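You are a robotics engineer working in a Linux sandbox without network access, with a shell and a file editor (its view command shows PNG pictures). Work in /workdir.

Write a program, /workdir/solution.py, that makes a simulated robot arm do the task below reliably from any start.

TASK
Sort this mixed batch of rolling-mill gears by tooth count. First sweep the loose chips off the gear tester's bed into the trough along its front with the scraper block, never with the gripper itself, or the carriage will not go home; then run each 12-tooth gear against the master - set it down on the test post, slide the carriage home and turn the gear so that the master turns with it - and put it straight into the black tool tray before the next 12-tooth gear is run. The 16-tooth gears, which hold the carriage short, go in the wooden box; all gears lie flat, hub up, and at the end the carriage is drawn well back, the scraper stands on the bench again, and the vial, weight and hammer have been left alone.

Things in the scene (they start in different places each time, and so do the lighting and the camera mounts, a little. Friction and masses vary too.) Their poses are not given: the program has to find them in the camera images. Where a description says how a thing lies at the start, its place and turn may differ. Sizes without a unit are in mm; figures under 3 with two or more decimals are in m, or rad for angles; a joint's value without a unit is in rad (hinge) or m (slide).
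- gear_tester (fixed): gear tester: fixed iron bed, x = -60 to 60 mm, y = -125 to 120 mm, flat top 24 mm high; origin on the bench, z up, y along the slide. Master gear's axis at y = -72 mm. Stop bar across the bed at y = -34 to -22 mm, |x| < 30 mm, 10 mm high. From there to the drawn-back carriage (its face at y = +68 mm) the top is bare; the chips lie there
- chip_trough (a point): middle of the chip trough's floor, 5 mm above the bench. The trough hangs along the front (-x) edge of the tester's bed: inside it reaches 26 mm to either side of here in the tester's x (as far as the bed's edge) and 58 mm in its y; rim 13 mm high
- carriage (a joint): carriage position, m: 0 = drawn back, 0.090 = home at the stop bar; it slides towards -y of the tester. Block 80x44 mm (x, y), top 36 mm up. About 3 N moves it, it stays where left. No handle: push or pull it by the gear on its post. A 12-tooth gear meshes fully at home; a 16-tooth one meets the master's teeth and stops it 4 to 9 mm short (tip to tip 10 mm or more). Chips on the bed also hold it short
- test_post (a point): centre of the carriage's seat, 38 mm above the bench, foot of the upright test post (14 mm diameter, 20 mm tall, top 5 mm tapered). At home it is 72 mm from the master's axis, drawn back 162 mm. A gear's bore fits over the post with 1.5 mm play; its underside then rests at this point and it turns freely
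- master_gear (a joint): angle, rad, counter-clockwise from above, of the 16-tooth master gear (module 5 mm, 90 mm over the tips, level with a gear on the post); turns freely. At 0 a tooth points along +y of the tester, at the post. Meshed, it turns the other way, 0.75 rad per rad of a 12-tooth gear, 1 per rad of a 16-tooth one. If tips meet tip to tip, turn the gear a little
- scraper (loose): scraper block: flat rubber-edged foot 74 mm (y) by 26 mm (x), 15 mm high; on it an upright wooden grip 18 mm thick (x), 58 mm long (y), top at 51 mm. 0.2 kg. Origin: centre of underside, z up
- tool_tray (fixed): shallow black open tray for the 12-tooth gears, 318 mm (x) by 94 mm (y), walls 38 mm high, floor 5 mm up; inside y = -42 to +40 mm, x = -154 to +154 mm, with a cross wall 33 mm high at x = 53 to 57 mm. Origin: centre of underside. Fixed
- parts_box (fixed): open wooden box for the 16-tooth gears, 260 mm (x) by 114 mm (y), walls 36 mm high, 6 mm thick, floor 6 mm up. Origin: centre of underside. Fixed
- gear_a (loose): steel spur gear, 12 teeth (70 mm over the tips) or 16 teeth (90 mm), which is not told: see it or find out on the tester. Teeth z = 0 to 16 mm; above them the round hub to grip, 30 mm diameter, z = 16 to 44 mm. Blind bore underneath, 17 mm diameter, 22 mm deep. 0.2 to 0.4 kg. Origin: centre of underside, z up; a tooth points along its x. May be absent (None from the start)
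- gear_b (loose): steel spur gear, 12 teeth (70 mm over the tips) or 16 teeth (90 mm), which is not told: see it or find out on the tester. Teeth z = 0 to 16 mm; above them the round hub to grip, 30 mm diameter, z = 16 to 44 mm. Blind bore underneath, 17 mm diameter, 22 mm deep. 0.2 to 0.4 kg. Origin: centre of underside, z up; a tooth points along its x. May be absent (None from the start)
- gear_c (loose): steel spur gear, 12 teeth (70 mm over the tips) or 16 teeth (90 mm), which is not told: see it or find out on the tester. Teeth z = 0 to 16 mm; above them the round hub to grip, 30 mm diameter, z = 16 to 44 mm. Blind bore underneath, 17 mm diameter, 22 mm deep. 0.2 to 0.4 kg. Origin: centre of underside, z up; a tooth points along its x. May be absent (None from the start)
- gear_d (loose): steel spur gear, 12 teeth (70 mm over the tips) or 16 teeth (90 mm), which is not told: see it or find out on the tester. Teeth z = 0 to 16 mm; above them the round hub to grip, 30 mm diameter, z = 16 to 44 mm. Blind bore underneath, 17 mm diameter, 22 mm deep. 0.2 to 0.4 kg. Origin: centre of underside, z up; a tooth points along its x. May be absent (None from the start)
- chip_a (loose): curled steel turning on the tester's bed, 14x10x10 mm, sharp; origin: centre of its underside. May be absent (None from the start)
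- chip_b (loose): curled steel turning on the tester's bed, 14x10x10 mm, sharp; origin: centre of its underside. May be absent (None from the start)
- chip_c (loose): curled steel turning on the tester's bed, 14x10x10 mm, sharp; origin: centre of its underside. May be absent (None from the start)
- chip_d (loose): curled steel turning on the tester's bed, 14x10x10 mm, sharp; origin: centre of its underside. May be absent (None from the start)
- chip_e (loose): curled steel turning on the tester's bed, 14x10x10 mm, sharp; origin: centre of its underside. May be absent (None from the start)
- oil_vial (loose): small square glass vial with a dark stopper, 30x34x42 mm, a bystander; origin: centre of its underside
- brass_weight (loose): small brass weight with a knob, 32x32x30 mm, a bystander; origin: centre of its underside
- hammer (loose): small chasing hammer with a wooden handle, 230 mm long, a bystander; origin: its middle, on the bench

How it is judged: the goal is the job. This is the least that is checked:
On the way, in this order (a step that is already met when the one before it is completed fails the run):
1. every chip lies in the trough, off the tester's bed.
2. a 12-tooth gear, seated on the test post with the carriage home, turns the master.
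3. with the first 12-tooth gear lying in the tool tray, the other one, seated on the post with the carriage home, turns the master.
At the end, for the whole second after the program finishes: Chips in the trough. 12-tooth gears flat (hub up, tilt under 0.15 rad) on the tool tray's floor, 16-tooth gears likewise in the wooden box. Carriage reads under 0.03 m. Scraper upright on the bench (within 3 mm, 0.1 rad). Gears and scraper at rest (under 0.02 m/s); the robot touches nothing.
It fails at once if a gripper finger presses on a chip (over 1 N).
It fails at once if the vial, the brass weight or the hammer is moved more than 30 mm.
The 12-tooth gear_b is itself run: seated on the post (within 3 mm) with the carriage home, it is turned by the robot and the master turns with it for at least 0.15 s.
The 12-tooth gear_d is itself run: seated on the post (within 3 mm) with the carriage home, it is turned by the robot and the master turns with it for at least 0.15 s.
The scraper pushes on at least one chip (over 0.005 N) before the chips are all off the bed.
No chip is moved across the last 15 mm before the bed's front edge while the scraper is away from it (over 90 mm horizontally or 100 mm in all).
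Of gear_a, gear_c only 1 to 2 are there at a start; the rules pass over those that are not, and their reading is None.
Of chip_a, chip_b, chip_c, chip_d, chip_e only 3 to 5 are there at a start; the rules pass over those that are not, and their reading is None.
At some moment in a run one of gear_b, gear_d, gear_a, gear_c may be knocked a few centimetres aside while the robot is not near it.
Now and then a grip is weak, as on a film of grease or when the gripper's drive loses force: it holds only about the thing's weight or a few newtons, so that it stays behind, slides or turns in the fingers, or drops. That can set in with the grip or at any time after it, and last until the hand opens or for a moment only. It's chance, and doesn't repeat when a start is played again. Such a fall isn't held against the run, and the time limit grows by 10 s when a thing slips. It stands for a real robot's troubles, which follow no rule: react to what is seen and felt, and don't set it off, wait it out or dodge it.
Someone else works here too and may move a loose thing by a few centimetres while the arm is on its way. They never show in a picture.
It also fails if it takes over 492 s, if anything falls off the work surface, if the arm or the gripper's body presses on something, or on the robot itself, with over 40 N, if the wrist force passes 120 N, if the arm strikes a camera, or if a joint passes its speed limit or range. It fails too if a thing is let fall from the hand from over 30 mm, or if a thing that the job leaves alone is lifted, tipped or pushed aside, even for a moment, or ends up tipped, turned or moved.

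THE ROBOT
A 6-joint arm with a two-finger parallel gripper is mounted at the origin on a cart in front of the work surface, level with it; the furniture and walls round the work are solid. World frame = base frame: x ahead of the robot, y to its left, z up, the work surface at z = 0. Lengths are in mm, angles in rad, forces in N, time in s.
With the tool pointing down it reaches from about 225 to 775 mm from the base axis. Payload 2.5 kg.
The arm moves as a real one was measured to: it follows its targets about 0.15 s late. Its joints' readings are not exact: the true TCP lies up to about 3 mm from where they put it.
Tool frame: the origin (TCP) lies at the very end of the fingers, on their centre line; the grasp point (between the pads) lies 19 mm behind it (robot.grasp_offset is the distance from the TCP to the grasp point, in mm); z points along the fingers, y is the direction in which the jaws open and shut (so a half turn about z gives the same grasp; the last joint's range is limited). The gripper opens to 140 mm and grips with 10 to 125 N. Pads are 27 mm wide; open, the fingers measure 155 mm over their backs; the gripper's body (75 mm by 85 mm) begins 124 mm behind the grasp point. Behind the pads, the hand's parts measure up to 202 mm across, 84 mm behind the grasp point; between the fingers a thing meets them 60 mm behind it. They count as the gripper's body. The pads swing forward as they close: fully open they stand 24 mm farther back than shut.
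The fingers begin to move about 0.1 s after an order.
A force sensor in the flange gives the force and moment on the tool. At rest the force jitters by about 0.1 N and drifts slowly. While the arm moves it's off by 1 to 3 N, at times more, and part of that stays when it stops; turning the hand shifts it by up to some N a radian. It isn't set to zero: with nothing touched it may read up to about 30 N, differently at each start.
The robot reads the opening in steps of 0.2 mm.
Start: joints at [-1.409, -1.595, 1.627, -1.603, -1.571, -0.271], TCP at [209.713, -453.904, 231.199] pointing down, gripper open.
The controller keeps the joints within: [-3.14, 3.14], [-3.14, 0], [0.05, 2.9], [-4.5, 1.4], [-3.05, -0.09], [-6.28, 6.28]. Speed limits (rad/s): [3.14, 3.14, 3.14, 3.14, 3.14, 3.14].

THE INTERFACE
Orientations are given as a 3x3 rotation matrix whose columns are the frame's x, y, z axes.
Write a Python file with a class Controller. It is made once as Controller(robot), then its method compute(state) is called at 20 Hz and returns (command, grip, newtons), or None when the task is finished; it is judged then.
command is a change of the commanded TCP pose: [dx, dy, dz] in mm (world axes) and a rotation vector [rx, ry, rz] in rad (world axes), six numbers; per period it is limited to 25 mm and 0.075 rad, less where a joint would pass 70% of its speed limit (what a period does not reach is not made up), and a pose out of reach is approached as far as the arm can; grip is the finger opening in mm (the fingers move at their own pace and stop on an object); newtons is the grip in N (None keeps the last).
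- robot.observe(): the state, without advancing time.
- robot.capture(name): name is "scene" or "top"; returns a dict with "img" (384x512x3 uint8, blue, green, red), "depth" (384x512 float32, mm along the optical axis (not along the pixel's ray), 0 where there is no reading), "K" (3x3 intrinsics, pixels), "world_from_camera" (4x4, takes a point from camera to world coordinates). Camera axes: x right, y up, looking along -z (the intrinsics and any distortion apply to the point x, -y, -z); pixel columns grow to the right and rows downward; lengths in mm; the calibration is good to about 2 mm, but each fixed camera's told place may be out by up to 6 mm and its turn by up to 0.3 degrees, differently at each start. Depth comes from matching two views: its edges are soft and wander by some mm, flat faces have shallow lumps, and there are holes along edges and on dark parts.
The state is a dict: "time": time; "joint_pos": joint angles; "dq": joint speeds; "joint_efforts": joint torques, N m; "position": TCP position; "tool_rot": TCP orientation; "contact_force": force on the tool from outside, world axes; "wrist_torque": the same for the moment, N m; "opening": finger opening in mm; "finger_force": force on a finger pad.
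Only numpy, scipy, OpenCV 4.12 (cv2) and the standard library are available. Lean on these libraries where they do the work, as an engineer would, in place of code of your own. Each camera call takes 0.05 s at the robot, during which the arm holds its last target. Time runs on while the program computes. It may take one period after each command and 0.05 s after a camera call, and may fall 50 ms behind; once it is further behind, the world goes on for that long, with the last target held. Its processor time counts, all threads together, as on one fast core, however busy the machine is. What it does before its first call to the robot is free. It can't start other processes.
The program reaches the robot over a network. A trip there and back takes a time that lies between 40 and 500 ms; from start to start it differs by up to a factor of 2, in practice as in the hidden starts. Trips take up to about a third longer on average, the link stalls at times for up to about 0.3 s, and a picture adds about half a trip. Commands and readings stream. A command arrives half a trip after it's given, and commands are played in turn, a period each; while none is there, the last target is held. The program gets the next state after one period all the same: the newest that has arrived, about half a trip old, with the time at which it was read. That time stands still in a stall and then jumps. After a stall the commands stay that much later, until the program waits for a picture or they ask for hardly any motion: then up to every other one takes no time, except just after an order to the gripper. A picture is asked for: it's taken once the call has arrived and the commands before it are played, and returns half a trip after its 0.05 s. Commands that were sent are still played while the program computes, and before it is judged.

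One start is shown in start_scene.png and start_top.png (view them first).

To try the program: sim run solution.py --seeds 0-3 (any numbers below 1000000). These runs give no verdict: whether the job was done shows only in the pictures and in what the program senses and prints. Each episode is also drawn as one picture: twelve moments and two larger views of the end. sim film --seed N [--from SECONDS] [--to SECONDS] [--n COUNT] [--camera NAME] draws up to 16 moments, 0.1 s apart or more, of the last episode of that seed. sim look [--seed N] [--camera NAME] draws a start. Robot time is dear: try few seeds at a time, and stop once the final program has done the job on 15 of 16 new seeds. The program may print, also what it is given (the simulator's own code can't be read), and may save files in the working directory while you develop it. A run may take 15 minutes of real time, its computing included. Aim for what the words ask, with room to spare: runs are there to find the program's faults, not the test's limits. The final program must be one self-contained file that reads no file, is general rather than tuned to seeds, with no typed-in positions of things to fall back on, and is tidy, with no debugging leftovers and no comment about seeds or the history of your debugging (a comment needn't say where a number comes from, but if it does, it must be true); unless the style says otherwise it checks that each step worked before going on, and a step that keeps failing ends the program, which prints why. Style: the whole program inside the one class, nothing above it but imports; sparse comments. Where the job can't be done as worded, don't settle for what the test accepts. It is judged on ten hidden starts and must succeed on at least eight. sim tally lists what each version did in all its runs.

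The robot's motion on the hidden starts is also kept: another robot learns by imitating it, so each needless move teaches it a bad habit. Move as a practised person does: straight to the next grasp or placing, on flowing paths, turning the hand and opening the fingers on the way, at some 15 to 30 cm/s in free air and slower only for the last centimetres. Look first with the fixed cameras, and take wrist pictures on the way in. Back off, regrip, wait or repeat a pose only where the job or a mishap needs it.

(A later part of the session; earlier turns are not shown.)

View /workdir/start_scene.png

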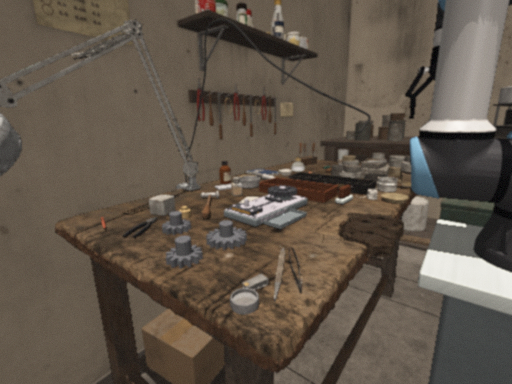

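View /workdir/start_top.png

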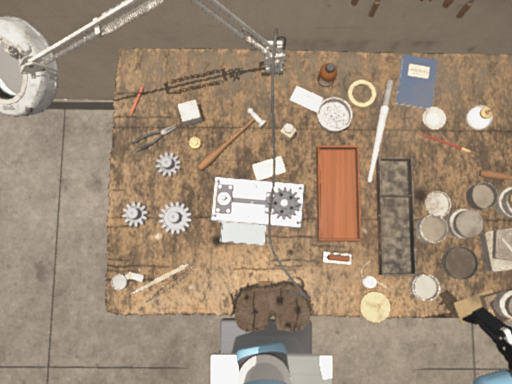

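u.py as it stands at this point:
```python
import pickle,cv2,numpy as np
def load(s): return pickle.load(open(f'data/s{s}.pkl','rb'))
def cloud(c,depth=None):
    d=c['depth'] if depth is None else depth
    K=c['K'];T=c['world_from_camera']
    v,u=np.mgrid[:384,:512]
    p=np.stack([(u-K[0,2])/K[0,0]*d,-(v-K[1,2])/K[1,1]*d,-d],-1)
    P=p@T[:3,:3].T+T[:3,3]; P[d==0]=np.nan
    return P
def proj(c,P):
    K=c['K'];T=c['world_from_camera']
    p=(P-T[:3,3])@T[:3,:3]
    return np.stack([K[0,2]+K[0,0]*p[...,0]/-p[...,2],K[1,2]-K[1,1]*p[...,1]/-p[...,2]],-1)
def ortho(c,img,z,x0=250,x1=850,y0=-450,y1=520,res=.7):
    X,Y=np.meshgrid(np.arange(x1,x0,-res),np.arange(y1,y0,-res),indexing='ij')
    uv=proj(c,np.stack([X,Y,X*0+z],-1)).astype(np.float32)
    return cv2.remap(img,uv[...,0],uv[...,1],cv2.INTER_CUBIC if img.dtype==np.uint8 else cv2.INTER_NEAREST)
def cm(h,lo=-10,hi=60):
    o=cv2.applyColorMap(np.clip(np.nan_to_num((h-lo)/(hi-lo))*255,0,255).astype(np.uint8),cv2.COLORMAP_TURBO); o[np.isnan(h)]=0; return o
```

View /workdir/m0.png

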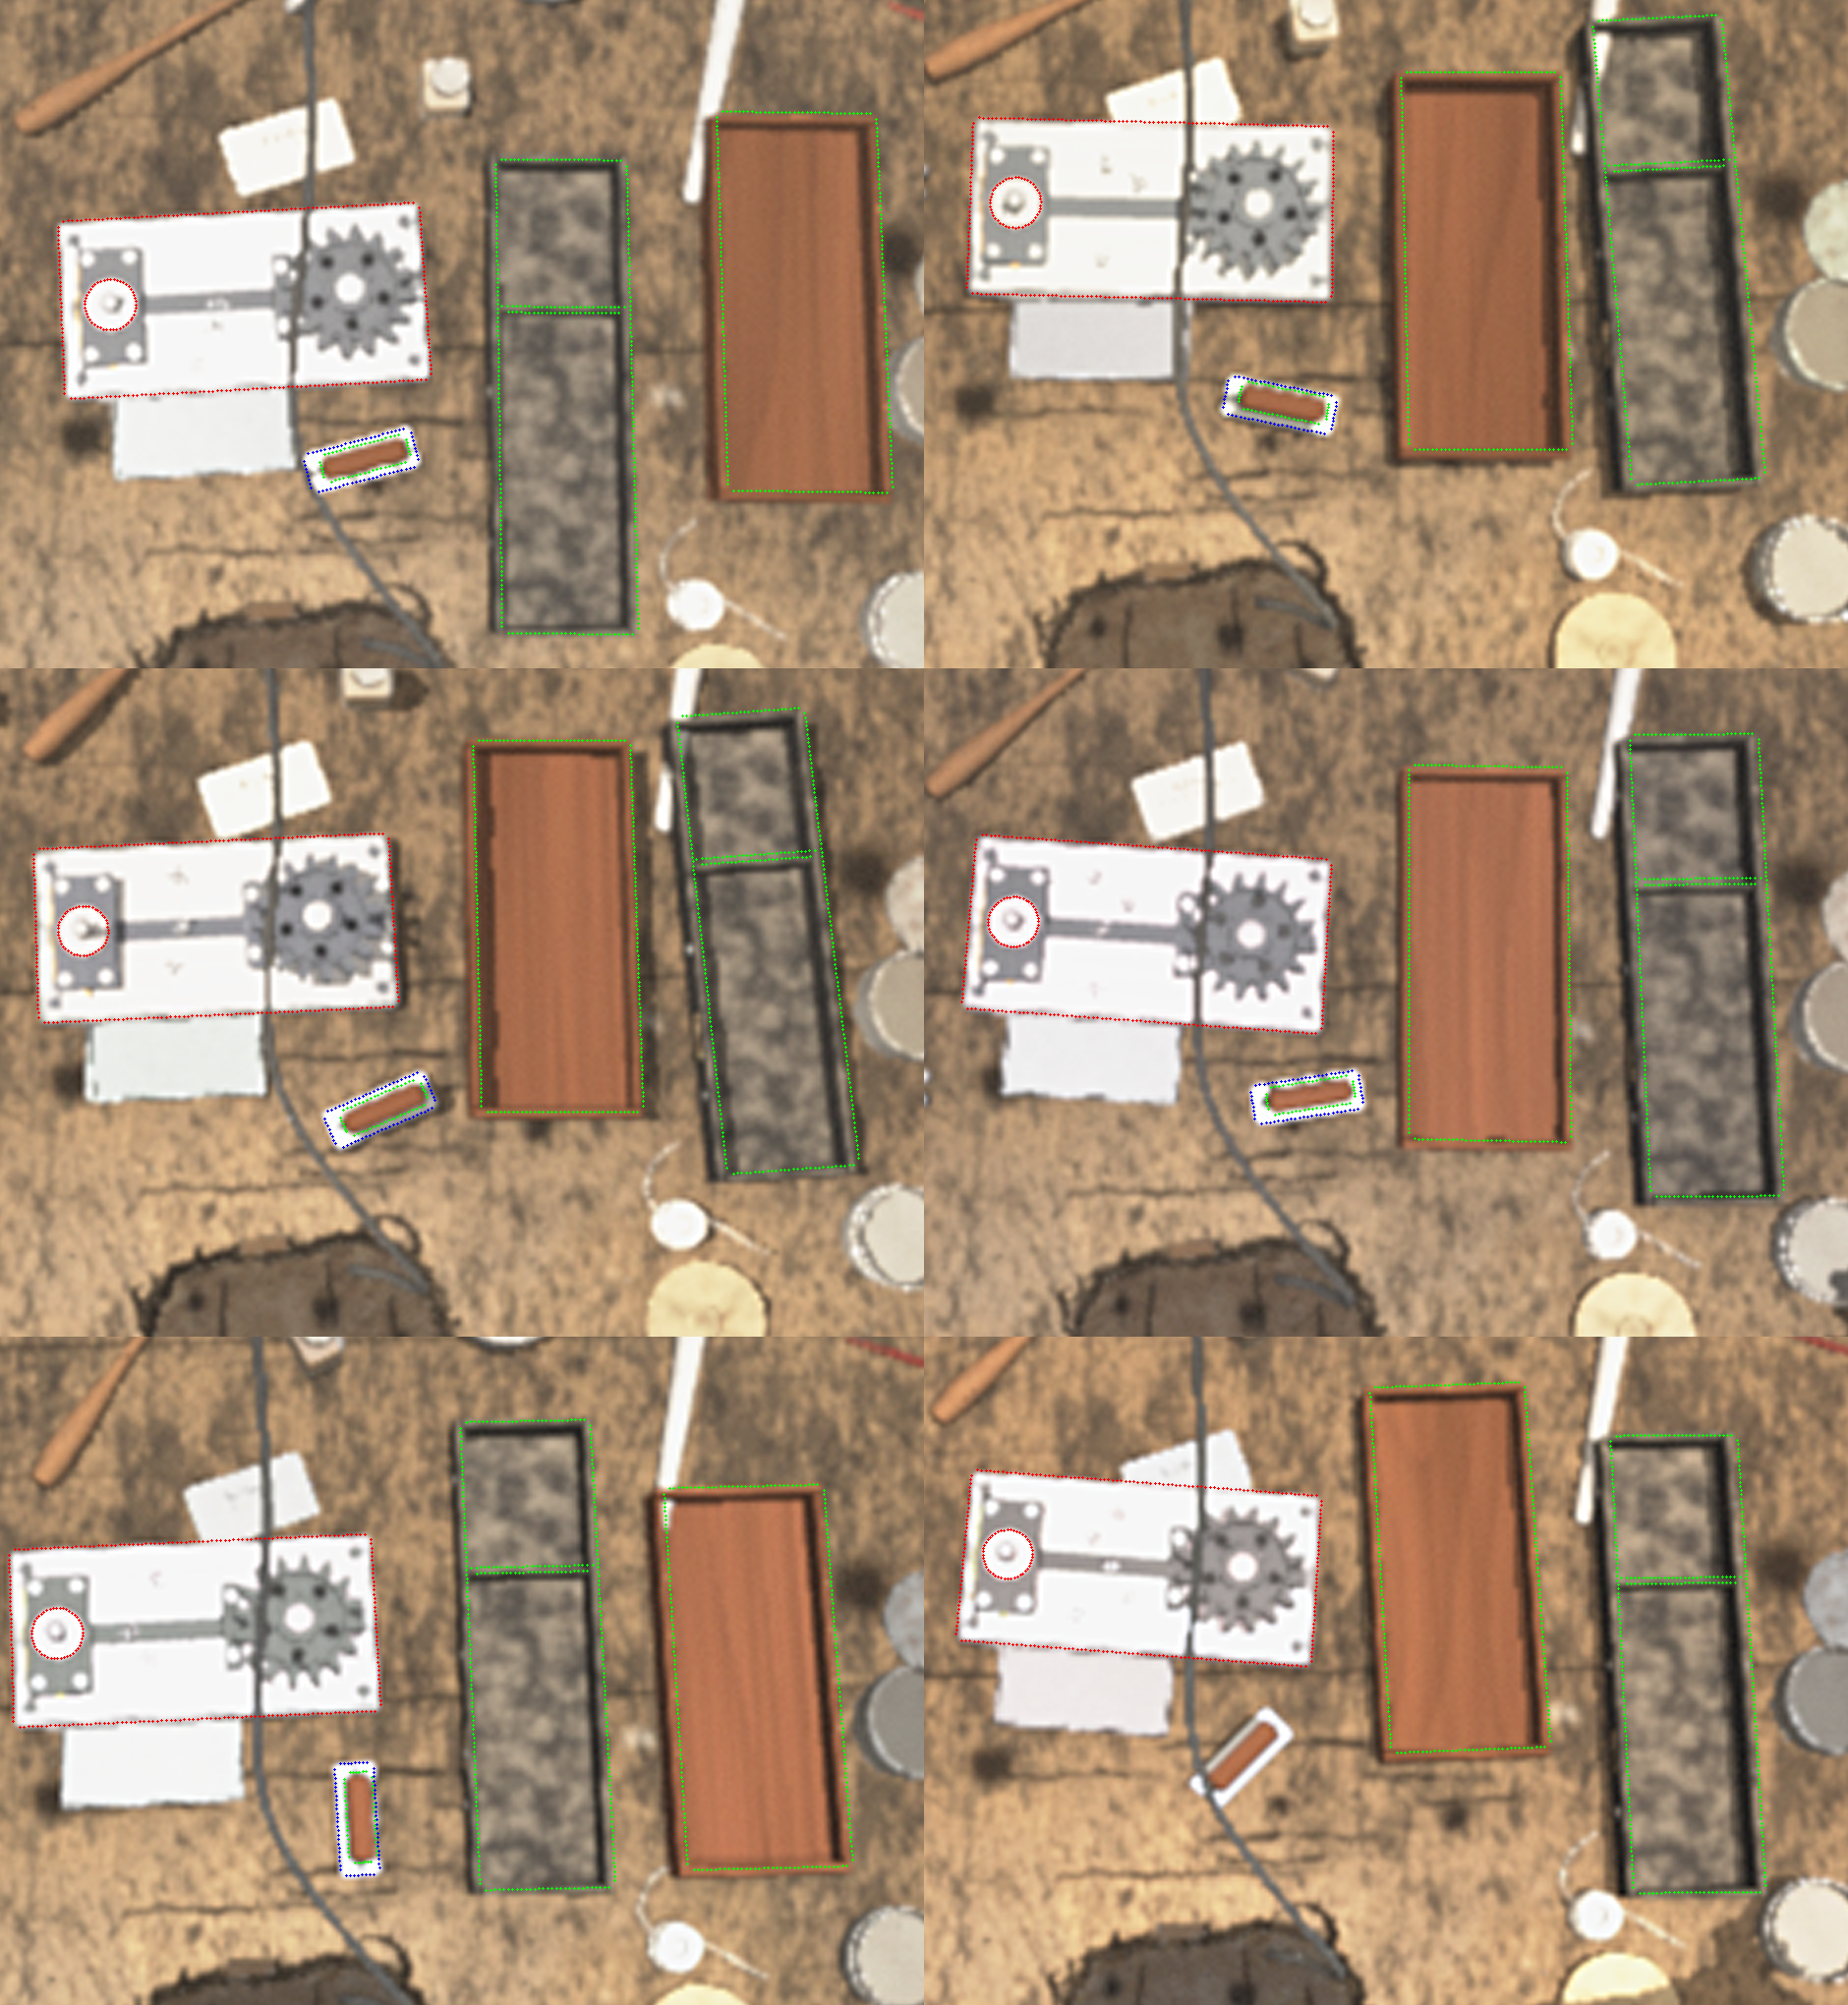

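```bash
cd /workdir; cat > t2.py <<'E'
from u import *
import time,per
from scipy import ndimage
np.set_printoptions(precision=1,suppress=True,linewidth=200)
C=per.Controller(); ims=[]
def sil(v,pose,hx,hy,top,sign):
    o=C.rectangle(-hx,hx,-hy,hy,top,sign)
    facing=((v['world_from_camera'][:2,3]-C.at(pose,o[:,:2]))*(o[:,3:5]@C.rot(pose[2]).T)).sum(1)>0
    o[facing,2]=0; return o
def hub(sc,xy,R=22):
    P=C.cloud(sc); P=P[(P[:,2]>26)&(P[:,2]<52)]
    for i in range(4):
        Q=P[np.linalg.norm(P[:,:2]-xy,axis=1)<R]; xy=(np.percentile(Q[:,:2],8,axis=0)+np.percentile(Q[:,:2],92,axis=0))/2 if 0 else Q[:,:2].mean(0)
    return xy,len(Q)
for s in range(12):
    d=load(s); v=d['top'][0]
    v['world_from_camera']=C.levelled(v); H,seen=C.relief(v)
    sc=d['scene'][0]; sc['world_from_camera']=C.levelled(sc)
    I=v['img'].astype(np.float32); S=I.sum(2)+30
    red=600*(I[...,2]-I[...,1])/S; warm=600*(I[...,2]-I[...,0])/S
    tr=C.locate(H,C.TRAY,2,np.arange(0,3.14,.07))[0]; bx=C.locate(H,C.BOX,2,np.arange(0,3.14,.07))[0]
    o=[]
    for ch,sg in [(warm,-1),(I[...,2],-1),(I[...,2]-I[...,0],-1)]:
        p,q=C.snap(v,ch,tr,sil(v,tr,159,47,38,sg)); o+=[(p-tr)*[1,1,57],round(q,2),round(C.dbg,1)]
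    tr2=p
    for ch in [red,I[...,2]-I[...,1]]:
        p,q=C.snap(v,ch,bx,sil(v,bx,130,57,36,1)); o+=[(p-bx)*[1,1,57],round(q,2),round(C.dbg,1)]
        if ch is red: bx2=p
    print(s,*o)
    G=[g for g in C.gears(v) if g['c']>.1]
    off=np.array([C.teeth(sc,hub(sc,g['xy'])[0],16,g['n'],6)[0]-g['xy'] for g in G]); m=np.median(off,0)
    hb=np.array([hub(sc,g['xy'])[0]-g['xy']-m for g in G])
    print('     teeth',(off-m).ravel(),'hub',hb.ravel(),[hub(sc,g['xy'])[1] for g in G])
    im=cv2.resize(v['img'],None,fx=4,fy=4,interpolation=cv2.INTER_CUBIC)
    def dr(pose,o,col):
        for p in proj(v,np.c_[C.at(pose,o[:,:2]),o[:,2]]): cv2.circle(im,tuple(np.rint(p*4+1.5).astype(int)),1,col,-1)
    dr(tr2,C.rectangle(-154,154,-42,40,38),(0,255,0));dr(tr2,C.rectangle(-159,159,-47,47,38),(0,255,255));dr(bx2,C.rectangle(-124,124,-51,51,36),(0,255,0))
    ims.append(np.hstack([im[560:1240,1260:1760],cv2.resize(cm(red,0,200),None,fx=4,fy=4)[560:1240,1100:1550]]))
cv2.imwrite('m0.png',np.vstack([np.hstack(ims[i:i+2]) for i in (0,10)]))
E
OMP_NUM_THREADS=1 OPENBLAS_NUM_THREADS=1 python3 t2.py
```

View /workdir/m0.png

```text
0 [ 0.4  0.9 -0.2] 0.84 1.8 [-1.2  4.1  0. ] 0.87 2.9 [ 0.5  1.5 -0.1] 0.82 1.0 [-3.5  2.5 -0.2] 0.91 -0.7 [ 0.2 -1.5 -0.1] 0.54 -2.9
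     teeth [ 0.6 -0.6  0.2  0.2 -0.7  0.3 -0.2 -0.2] hub [-5.8  4.8 -5.3  6.6 -7.7  6.3 -7.2  5.1] [217, 119, 102, 139]
1 [-0.6  2.1 -0.3] 0.7 2.2 [-6.5  8.3 -0.2] 0.79 -0.2 [-4.8  6.7 -0. ] 0.63 -1.6 [-3.6  2.  -0.3] 0.83 -1.2 [-4.4  0.6 -0.4] 0.79 -2.5
     teeth [ 0.6 -0.5 -0.5  0.7 -0.2  0.   0.2 -0. ] hub [-5.3  6.2 -5.8  7.1 -8.2  5.  -5.7  8.3] [195, 112, 142, 84]
2 [-4.2  1.4 -0.2] 0.66 1.7 [-2.4 -1.1 -0.3] 0.75 -2.2 [-2.4 -1.1 -0.2] 0.59 -1.8 [-1.1  1.4 -0.3] 0.9 -0.8 [-0.6  0.8 -0.3] 0.98 -2.0
     teeth [ 0.3 -1.1  0.2 -0.3 -0.2  0.3 -0.5  1.1] hub [-5.9  2.7 -6.2  4.2 -7.5  3.8 -5.8  2.9] [279, 140, 148, 98]
3 [-1.7  1.9  0.5] 0.74 2.3 [-4.9  5.   0.6] 0.88 2.9 [-4.7  2.8  0.6] 0.69 1.7 [-2.7  0.6  0.1] 0.9 -1.3 [-1.5 -0.3  0.1] 0.84 -2.3
     teeth [ 0.2  0.5  0.8 -0.5 -0.2 -0.5 -0.8  0.5] hub [-6.2  6.7 -6.   5.2 -7.2  3.9 -5.8  5.3] [124, 226, 155, 83]
4 [-0.8  0.9 -0.3] 0.88 1.9 [-3.4  4.2 -0.2] 0.93 2.9 [-1.4  1.6 -0.2] 0.88 1.1 [-2.7  2.7 -0. ] 0.61 -1.3 [-4.9 -0.4  0.2] 0.74 -2.9
     teeth [-0.5 -0.8  0.2  0.   0.   1.2] hub [-5.6  4.8 -5.3  6.  -7.4  6.2] [217, 130, 140]
5 [1.2 2.  0.8] 0.72 2.3 [-2.1  8.   0.5] 0.68 0.7 [-3.1  3.3  1.3] 0.69 2.0 [-2.   1.5 -0.1] 0.94 -1.2 [-1.3  0.3 -0.2] 0.97 -2.0
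     teeth [ 0.  -1.1  0.1  0.  -0.4  1.5] hub [-7.2  4.7 -6.6  6.3 -6.6  7. ] [216, 136, 94]
6 [-1.2  3.1 -0.3] 0.72 1.8 [-4.1  6.1 -0.2] 0.79 2.8 [-2.6  4.2 -0.2] 0.52 1.2 [-2.8  0.2  0.1] 0.83 -1.7 [-3.8 -0.4  0.3] 0.87 -2.4
     teeth [ 0.1 -0.6 -0.5  0.   0.   0.2] hub [-6.2  5.4 -5.7  5.8 -7.   5.2] [163, 108, 102]
7 [-5.6  1.6 -0.6] 0.7 2.2 [-5.5  5.6 -0.5] 0.76 2.7 [-6.1  3.9 -0. ] 0.58 1.2 [-1.9  1.1  0.3] 0.88 -1.0 [-0.2 -0.1  0.2] 0.84 -2.5
     teeth [-0.7  1.1  0.8 -0.5  0.7 -0.6 -0.9  0.5] hub [-5.8  7.4 -5.9  5.3 -7.3  4.5 -7.7  4.5] [126, 217, 144, 86]
8 [-1.4  1.   0.3] 0.88 2.0 [-4.5  4.2  0.4] 0.95 2.9 [-2.7  1.7  0.4] 0.79 1.3 [-1.6  2.6  0.2] 0.69 -1.1 [-0.  -0.2  0.2] 0.83 -2.9
     teeth [ 0.  -0.2  0.6  0.  -1.6  0.2] hub [-4.9  5.8 -6.4  5.5 -5.5  6.4] [105, 158, 82]
9 [-0.9  2.2 -0.5] 0.79 2.2 [-4.5  5.8 -0.5] 0.87 2.9 [-4.8  3.4 -0.5] 0.62 2.0 [-2.4 -0.   0.3] 0.85 -1.4 [-1.8 -1.   0.2] 0.87 -2.4
     teeth [-0.3 -0.1  0.7 -0.2 -1.2  0.1  0.3  1. ] hub [-5.8  6.4 -7.3  5.2 -6.3  6.3 -5.7  6.3] [129, 145, 94, 70]
10 [-1.6  2.5  0.2] 0.74 1.9 [-1.1  8.2  0.2] 0.63 0.3 [0.4 6.8 0.6] 0.57 -1.0 [-1.   1.7 -0.4] 0.96 -1.3 [-0.4  0.6 -0.6] 0.93 -2.1
     teeth [ 0.3 -0.3 -0.2  0.3  0.2  0.1 -0.5 -0.1] hub [-6.   6.2 -6.4  6.1 -7.3  4.6 -6.9  6.6] [204, 129, 126, 80]
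11 [-1.1  1.1  0.1] 0.77 1.2 [-0.1  4.6  0.2] 0.85 3.0 [-1.   1.5  0.3] 0.53 0.5 [-1.8  1.9  0.8] 0.89 -0.0 [-1.1  2.6  0.7] 0.68 -0.4
     teeth [ -0.1  -1.2   0.1  -1.7   1.4   7.  -11.5   1.2] hub [-5.2  2.5 -6.9  2.2 -6.6  3.5 -8.6  2.5] [134, 160, 90, 82]
```

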